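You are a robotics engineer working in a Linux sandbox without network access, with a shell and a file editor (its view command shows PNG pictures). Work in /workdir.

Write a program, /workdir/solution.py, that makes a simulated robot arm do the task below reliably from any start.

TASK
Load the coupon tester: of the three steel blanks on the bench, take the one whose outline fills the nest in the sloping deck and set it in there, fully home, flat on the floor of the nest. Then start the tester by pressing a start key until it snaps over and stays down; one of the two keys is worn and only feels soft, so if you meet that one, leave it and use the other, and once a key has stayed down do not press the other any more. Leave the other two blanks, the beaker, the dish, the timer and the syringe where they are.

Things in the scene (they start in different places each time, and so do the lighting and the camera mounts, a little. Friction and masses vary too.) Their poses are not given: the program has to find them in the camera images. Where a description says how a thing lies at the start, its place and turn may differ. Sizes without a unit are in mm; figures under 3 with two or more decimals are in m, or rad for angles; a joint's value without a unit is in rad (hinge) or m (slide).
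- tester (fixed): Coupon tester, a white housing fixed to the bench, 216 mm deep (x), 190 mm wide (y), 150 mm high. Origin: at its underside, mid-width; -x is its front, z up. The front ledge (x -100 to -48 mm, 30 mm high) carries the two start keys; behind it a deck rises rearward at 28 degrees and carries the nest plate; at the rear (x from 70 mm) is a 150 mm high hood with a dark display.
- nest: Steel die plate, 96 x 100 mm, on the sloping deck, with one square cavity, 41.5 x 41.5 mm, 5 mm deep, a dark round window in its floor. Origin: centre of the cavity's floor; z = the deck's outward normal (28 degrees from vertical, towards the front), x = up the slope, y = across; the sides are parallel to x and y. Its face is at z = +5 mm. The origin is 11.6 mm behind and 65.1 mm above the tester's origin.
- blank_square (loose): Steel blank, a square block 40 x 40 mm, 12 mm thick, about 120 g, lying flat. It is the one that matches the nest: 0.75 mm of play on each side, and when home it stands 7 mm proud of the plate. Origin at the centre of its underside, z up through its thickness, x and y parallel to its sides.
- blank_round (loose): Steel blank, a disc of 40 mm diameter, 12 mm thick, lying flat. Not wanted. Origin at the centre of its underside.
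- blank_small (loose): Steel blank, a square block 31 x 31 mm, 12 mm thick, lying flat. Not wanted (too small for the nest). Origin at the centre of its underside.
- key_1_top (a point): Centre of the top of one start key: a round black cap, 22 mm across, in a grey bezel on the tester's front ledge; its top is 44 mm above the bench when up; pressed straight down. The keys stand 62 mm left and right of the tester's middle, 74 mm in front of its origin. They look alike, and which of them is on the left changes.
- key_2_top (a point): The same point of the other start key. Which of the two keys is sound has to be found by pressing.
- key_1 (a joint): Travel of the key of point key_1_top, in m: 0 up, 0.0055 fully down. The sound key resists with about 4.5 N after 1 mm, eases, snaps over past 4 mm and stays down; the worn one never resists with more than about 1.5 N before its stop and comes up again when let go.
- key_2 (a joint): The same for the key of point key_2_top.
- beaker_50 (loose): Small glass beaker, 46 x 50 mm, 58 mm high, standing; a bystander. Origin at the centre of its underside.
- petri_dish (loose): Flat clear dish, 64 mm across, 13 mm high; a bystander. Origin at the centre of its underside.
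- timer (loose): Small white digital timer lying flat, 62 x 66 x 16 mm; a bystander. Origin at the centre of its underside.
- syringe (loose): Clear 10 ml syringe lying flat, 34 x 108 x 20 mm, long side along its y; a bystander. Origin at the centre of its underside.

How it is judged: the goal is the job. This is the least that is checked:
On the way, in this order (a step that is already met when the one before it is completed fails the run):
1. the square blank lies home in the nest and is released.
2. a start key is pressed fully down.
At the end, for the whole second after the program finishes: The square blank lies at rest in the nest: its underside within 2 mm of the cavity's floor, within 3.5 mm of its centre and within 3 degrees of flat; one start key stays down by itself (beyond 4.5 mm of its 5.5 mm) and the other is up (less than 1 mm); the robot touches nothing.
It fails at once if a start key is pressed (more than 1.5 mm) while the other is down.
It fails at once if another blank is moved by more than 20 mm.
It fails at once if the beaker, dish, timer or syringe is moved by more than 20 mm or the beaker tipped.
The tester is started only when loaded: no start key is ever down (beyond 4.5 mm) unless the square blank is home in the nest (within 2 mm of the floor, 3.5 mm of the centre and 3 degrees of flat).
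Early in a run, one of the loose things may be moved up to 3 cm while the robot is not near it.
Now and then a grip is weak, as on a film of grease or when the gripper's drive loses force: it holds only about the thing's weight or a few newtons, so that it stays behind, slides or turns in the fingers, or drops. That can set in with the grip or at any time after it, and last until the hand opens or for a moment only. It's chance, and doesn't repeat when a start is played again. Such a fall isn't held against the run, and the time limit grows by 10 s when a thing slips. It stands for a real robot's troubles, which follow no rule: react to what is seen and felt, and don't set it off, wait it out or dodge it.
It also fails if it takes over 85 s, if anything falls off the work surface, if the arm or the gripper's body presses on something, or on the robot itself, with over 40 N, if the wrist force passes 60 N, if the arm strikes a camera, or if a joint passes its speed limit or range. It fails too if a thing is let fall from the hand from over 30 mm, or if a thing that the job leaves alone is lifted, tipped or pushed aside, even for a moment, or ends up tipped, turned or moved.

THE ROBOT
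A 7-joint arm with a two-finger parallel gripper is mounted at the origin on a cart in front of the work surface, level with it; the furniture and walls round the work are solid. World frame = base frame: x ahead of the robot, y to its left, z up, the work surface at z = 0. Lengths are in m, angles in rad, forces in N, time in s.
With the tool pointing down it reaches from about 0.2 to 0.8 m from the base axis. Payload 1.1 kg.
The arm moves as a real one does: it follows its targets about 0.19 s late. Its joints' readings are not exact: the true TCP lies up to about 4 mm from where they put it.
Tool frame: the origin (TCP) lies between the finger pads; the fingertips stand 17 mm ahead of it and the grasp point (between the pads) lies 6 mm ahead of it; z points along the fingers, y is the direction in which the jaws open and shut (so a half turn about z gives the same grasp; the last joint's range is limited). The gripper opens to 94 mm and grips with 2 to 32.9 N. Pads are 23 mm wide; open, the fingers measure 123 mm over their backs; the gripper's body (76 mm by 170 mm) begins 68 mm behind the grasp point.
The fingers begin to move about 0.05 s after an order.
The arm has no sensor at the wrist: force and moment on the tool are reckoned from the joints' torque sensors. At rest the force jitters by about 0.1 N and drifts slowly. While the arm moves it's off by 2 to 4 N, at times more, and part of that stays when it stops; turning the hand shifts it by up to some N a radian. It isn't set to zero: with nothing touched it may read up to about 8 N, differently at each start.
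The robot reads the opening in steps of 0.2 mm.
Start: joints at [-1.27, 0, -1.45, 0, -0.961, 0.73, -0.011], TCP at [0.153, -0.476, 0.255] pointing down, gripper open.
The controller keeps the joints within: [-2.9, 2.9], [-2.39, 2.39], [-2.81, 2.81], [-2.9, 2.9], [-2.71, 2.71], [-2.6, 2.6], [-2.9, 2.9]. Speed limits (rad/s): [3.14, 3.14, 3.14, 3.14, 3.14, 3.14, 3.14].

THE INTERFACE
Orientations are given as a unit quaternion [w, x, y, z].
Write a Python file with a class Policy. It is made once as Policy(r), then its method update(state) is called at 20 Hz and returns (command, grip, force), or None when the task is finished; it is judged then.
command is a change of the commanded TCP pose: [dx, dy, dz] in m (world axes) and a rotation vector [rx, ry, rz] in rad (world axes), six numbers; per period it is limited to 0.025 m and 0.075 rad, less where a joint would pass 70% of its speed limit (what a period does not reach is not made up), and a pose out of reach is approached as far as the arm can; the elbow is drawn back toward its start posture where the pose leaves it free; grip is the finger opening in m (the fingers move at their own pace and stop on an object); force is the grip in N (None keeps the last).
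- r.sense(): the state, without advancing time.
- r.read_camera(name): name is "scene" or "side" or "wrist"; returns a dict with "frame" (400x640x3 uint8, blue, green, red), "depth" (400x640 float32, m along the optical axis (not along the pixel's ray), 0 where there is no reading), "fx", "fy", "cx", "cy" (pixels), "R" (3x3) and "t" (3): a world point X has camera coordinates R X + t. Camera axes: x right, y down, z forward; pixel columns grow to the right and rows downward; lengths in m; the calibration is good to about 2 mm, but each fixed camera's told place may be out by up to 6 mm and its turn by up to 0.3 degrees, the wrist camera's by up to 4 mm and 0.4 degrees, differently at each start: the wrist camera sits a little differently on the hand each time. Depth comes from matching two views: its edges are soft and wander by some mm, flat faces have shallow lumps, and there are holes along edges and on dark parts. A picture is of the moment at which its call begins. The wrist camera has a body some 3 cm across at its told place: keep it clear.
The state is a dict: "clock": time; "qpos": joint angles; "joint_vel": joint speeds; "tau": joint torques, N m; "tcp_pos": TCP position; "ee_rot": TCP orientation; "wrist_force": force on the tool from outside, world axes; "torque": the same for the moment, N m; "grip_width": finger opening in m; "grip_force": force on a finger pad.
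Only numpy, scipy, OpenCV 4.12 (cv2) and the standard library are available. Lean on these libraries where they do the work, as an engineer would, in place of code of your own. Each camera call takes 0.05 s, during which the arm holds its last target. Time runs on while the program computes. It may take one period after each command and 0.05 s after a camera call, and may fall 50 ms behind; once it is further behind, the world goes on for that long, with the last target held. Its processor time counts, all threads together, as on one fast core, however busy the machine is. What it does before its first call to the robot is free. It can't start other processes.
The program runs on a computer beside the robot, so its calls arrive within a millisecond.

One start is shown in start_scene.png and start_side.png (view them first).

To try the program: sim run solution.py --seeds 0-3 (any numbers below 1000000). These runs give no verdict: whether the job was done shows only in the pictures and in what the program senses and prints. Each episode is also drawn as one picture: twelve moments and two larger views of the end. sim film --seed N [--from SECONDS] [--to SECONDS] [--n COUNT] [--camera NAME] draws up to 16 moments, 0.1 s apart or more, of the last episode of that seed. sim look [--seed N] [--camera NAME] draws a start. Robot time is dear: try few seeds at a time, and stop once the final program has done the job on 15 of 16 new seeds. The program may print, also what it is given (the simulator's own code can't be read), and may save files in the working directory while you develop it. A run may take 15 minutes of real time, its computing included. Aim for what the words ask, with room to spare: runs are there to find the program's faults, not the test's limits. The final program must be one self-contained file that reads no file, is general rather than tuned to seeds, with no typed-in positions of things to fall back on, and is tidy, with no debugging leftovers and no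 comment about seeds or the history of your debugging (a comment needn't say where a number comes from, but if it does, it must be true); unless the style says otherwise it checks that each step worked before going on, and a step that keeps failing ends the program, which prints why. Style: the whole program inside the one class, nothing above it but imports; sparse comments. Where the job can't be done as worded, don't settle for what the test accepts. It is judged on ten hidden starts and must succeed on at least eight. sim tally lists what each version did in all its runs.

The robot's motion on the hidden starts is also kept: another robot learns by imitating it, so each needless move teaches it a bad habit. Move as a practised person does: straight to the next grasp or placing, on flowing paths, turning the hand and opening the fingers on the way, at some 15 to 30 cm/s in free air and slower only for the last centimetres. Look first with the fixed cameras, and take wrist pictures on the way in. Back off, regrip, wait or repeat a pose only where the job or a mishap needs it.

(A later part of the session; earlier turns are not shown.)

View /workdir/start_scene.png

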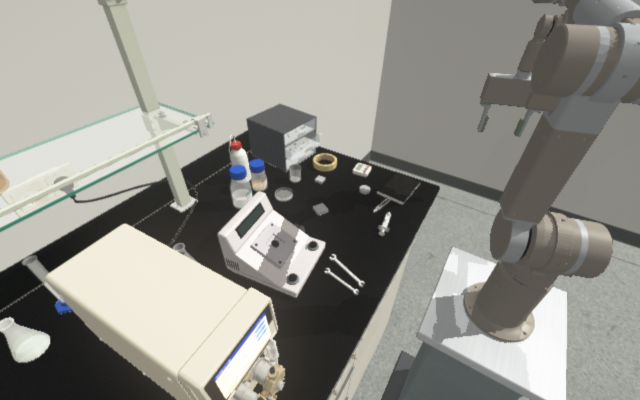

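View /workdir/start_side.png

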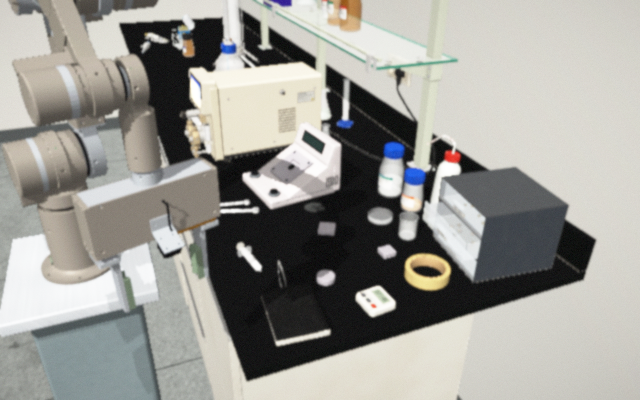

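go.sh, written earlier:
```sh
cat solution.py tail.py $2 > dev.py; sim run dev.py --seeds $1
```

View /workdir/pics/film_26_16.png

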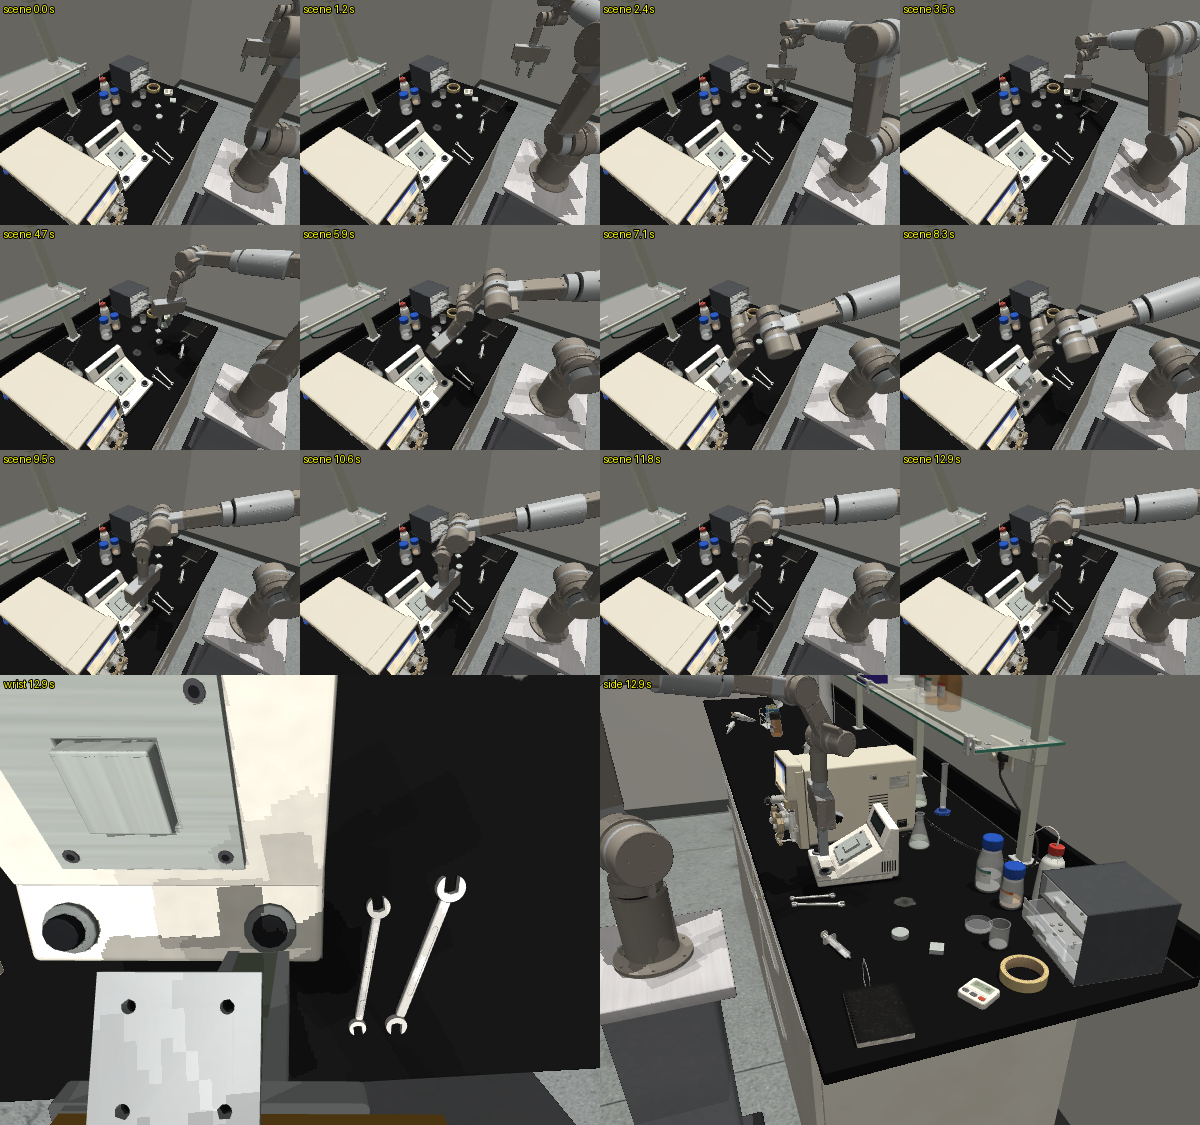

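```bash
cd /workdir && cat go.sh tail.py; cat rp.py; ls -t d | head -30; sim tally
```

```text
cat solution.py tail.py $2 > dev.py; sim run dev.py --seeds $1

import pickle,os,time
_Base=Policy
def _s(T,ref=None):
    if T is None: return None
    if ref is not None: T=np.linalg.inv(ref)@T
    return np.r_[T[:3,3]*1000,Rotation.from_matrix(T[:3,:3]).as_euler('ZYX',degrees=True)].round(2).tolist()
class _R:
    def __init__(s,r): s.r=r;s.pics=[]
    def sense(s): return s.r.sense()
    def read_camera(s,n):
        st=s.r.sense();c=s.r.read_camera(n);s.pics.append((n,c,st));return c
class Policy(_Base):
    def __init__(s,r):
        s.log=[];s.tag='';s.notes=[];super().__init__(_R(r))
        for n in 'pick load lower to_first_key put_back find_again press settle'.split(): s.wrap(n)
    def wrap(s,n):
        f=getattr(s,n)
        def g(*a):
            t=s.state['clock'];old=s.tag;s.tag=n;v=yield from f(*a);s.tag=old
            x=''
            if n=='pick': x=(_s(s.blank),'w %.1f'%(s.state['grip_width']*1000),'open',getattr(s,'opening',0),'room %.1f'%(1000*s.clearance(s.target,getattr(s,'opening',.056))),'mount',(s.mount_error*1000).round(1).tolist())
            if n=='lower' and s.held is not None: x=('rim',next((l[4][:2] for l in s.log if l[1]['clock']>t and l[4][2]<5.15),None),_s(s.hand()@s.held,s.nest),'held',_s(s.held,s.pose(pitch=np.pi)),len(s.sideways),len(s.skews))
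            if n=='load': x=('nest',_s(s.nest),'coarse',_s(s.nest0,s.nest))
            if n!='settle': print('%.1f-%.1f'%(t,s.state['clock']),n,v if n!='lower' else '',*x)
            return v
        setattr(s,n,g)
    def survey(s):
        super().survey();s.nest0=s.nest;print('survey %.2f'%s.r.sense()['clock'],_s(s.blank))
    def look_at_load(s):
        super().look_at_load();s.notes.append((s.state['clock'],'load',_s(s.held,s.pose(pitch=np.pi)),_s(s.nest)))
    def squares(s,v):
        q=super().squares(v);s.notes.append((s.state['clock'],'sq',[_s(x) for x in q]));return q
    def top_face(s,*a):
        q=super().top_face(*a);s.notes.append((s.state['clock'],'top',_s(q,a[1])))
        if a[1] is s.nest: print('   home check',_s(q,a[1]))
        return q
    def update(s,st):
        c=super().update(st)
        held=getattr(s,'held',None)
        s.log.append((s.tag,st,s.target.copy(),np.zeros(3),None if held is None else _s(s.hand()@held,s.nest)))
        if c is None:
            name='d/r%d_%d'%(time.time()%100000,os.getpid());print('end %.1f'%st['clock'],'key_down',getattr(s,'key_down',None),name)
            pickle.dump((s.log,s.notes),open(name+'.log','wb'))
            for i in range(0,len(s.r.pics),30): pickle.dump(s.r.pics[i:i+30],open(name+'.p%d'%(i//30),'wb'))
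        return c
from off import *
import sys,cv2
pics=pickle.load(open(sys.argv[1]+'.p0','rb'))
r=R({n:c for n,c,st in pics[:3]});r.d['st']=pics[0][2];p=Policy(r);p.survey();p.blank_seen=False
p.goal,p.grip=p.best_grasp();print(show(p.goal@p.pose(pitch=np.pi)),p.grip,len(p.obstacles));ims=[]
for i,(n,c,st) in enumerate(pics):
    if not float(sys.argv[2])<st['clock']<float(sys.argv[3]): continue
    r.d['wrist']=c;p.state=st;p.target=p.hand();p.last_picture=0;t=time.time()
    if not ims and float(sys.argv[2])>4:
        v=p.wrist_view();p.blank=p.squares(v)[0];p.refresh_obstacles(v);p.goal,p.grip=p.best_grasp()
    w=p.watch_blank()
    print('%.2f %.3f'%(st['clock'],time.time()-t),w,show(p.goal@p.pose(pitch=np.pi))[:4],p.grip,[[round(float(p.clearance(p.blank@p.pose((0,0,.023),k*np.pi/2,np.pi)@p.pose((x,0,0)),o))*1000) for x in(0,.006) for o in(.056,.048)] for k in range(4)])
    im=np.zeros((500,500,3),'u1');L=p.into(p.blank,p.obstacles);L=L[abs(L[:,:2]).max(1)<.12]
    for x,y,z in L[np.argsort(L[:,2])]: cv2.circle(im,(int(250-y*2000),int(250-x*2000)),2,cv2.applyColorMap(np.uint8([[min(z/.15,1)*255]]),cv2.COLORMAP_JET)[0,0].tolist(),-1)
    cv2.rectangle(im,(210,210),(290,290),(255,255,255));ims.append(im)
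cv2.imwrite(sys.argv[4],np.hstack([ims[0],ims[2],ims[3],ims[-1]]))
out.txt
r22138_2112.p0
r22138_2112.log
r22130_2115.p0
r22130_2115.log
r22101_2078.p0
r22101_2078.log
r22097_2084.p0
r22097_2084.log
r22093_2081.p0
r22093_2081.log
r22092_2080.p0
r22092_2080.log
r20494_1907.p0
r20494_1907.log
r20438_1884.p0
r20438_1884.log
r20345_1863.p1
r20345_1863.p0
r20345_1863.log
r20217_1775.p0
r20217_1775.log
r20215_1774.p0
r20215_1774.log
r20212_1776.p0
r20212_1776.log
r20156_1749.p0
r20156_1749.log
r19950_1636.p3
r19950_1636.p2
version 1, dump.py: 6 runs, on seeds 0-5; peak wrist force 0 N, highest fall 0 mm, largest shift of a thing to be left alone 0 mm
version 2, ex.py: 1 runs, on seeds 0; peak wrist force 18 N, highest fall 7 mm, largest shift of a thing to be left alone 0 mm
version 3, dev.py: 1 runs, on seeds 1; peak wrist force 49 N, highest fall 0 mm, largest shift of a thing to be left alone 2 mm
version 4, dev.py: 3 runs, on seeds 1-3; peak wrist force 14 N, highest fall 0 mm, largest shift of a thing to be left alone 0 mm
version 5, dev.py: 2 runs, on seeds 4-5; peak wrist force 35 N, highest fall 0 mm, largest shift of a thing to be left alone 0 mm
version 6, dev.py: 1 runs, on seeds 4; peak wrist force 7 N, highest fall 0 mm, largest shift of a thing to be left alone 0 mm
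version 7, dev.py: 3 runs, on seeds 5-7; peak wrist force 15 N, highest fall 0 mm, largest shift of a thing to be left alone 0 mm
version 8, dev.py: 1 runs, on seeds 8; peak wrist force 14 N, highest fall 40 mm, largest shift of a thing to be left alone 0 mm
version 9, dev.py: 1 runs, on seeds 9; peak wrist force 9 N, highest fall 57 mm, largest shift of a thing to be left alone 0 mm
version 10, dev.py: 1 runs, on seeds 10; peak wrist force 6 N, highest fall 0 mm, largest shift of a thing to be left alone 0 mm
version 11, dev.py: 6 runs, on seeds 11-16; peak wrist force 12 N, highest fall 0 mm, largest shift of a thing to be left alone 0 mm
The program as it stands hasn't run.
```

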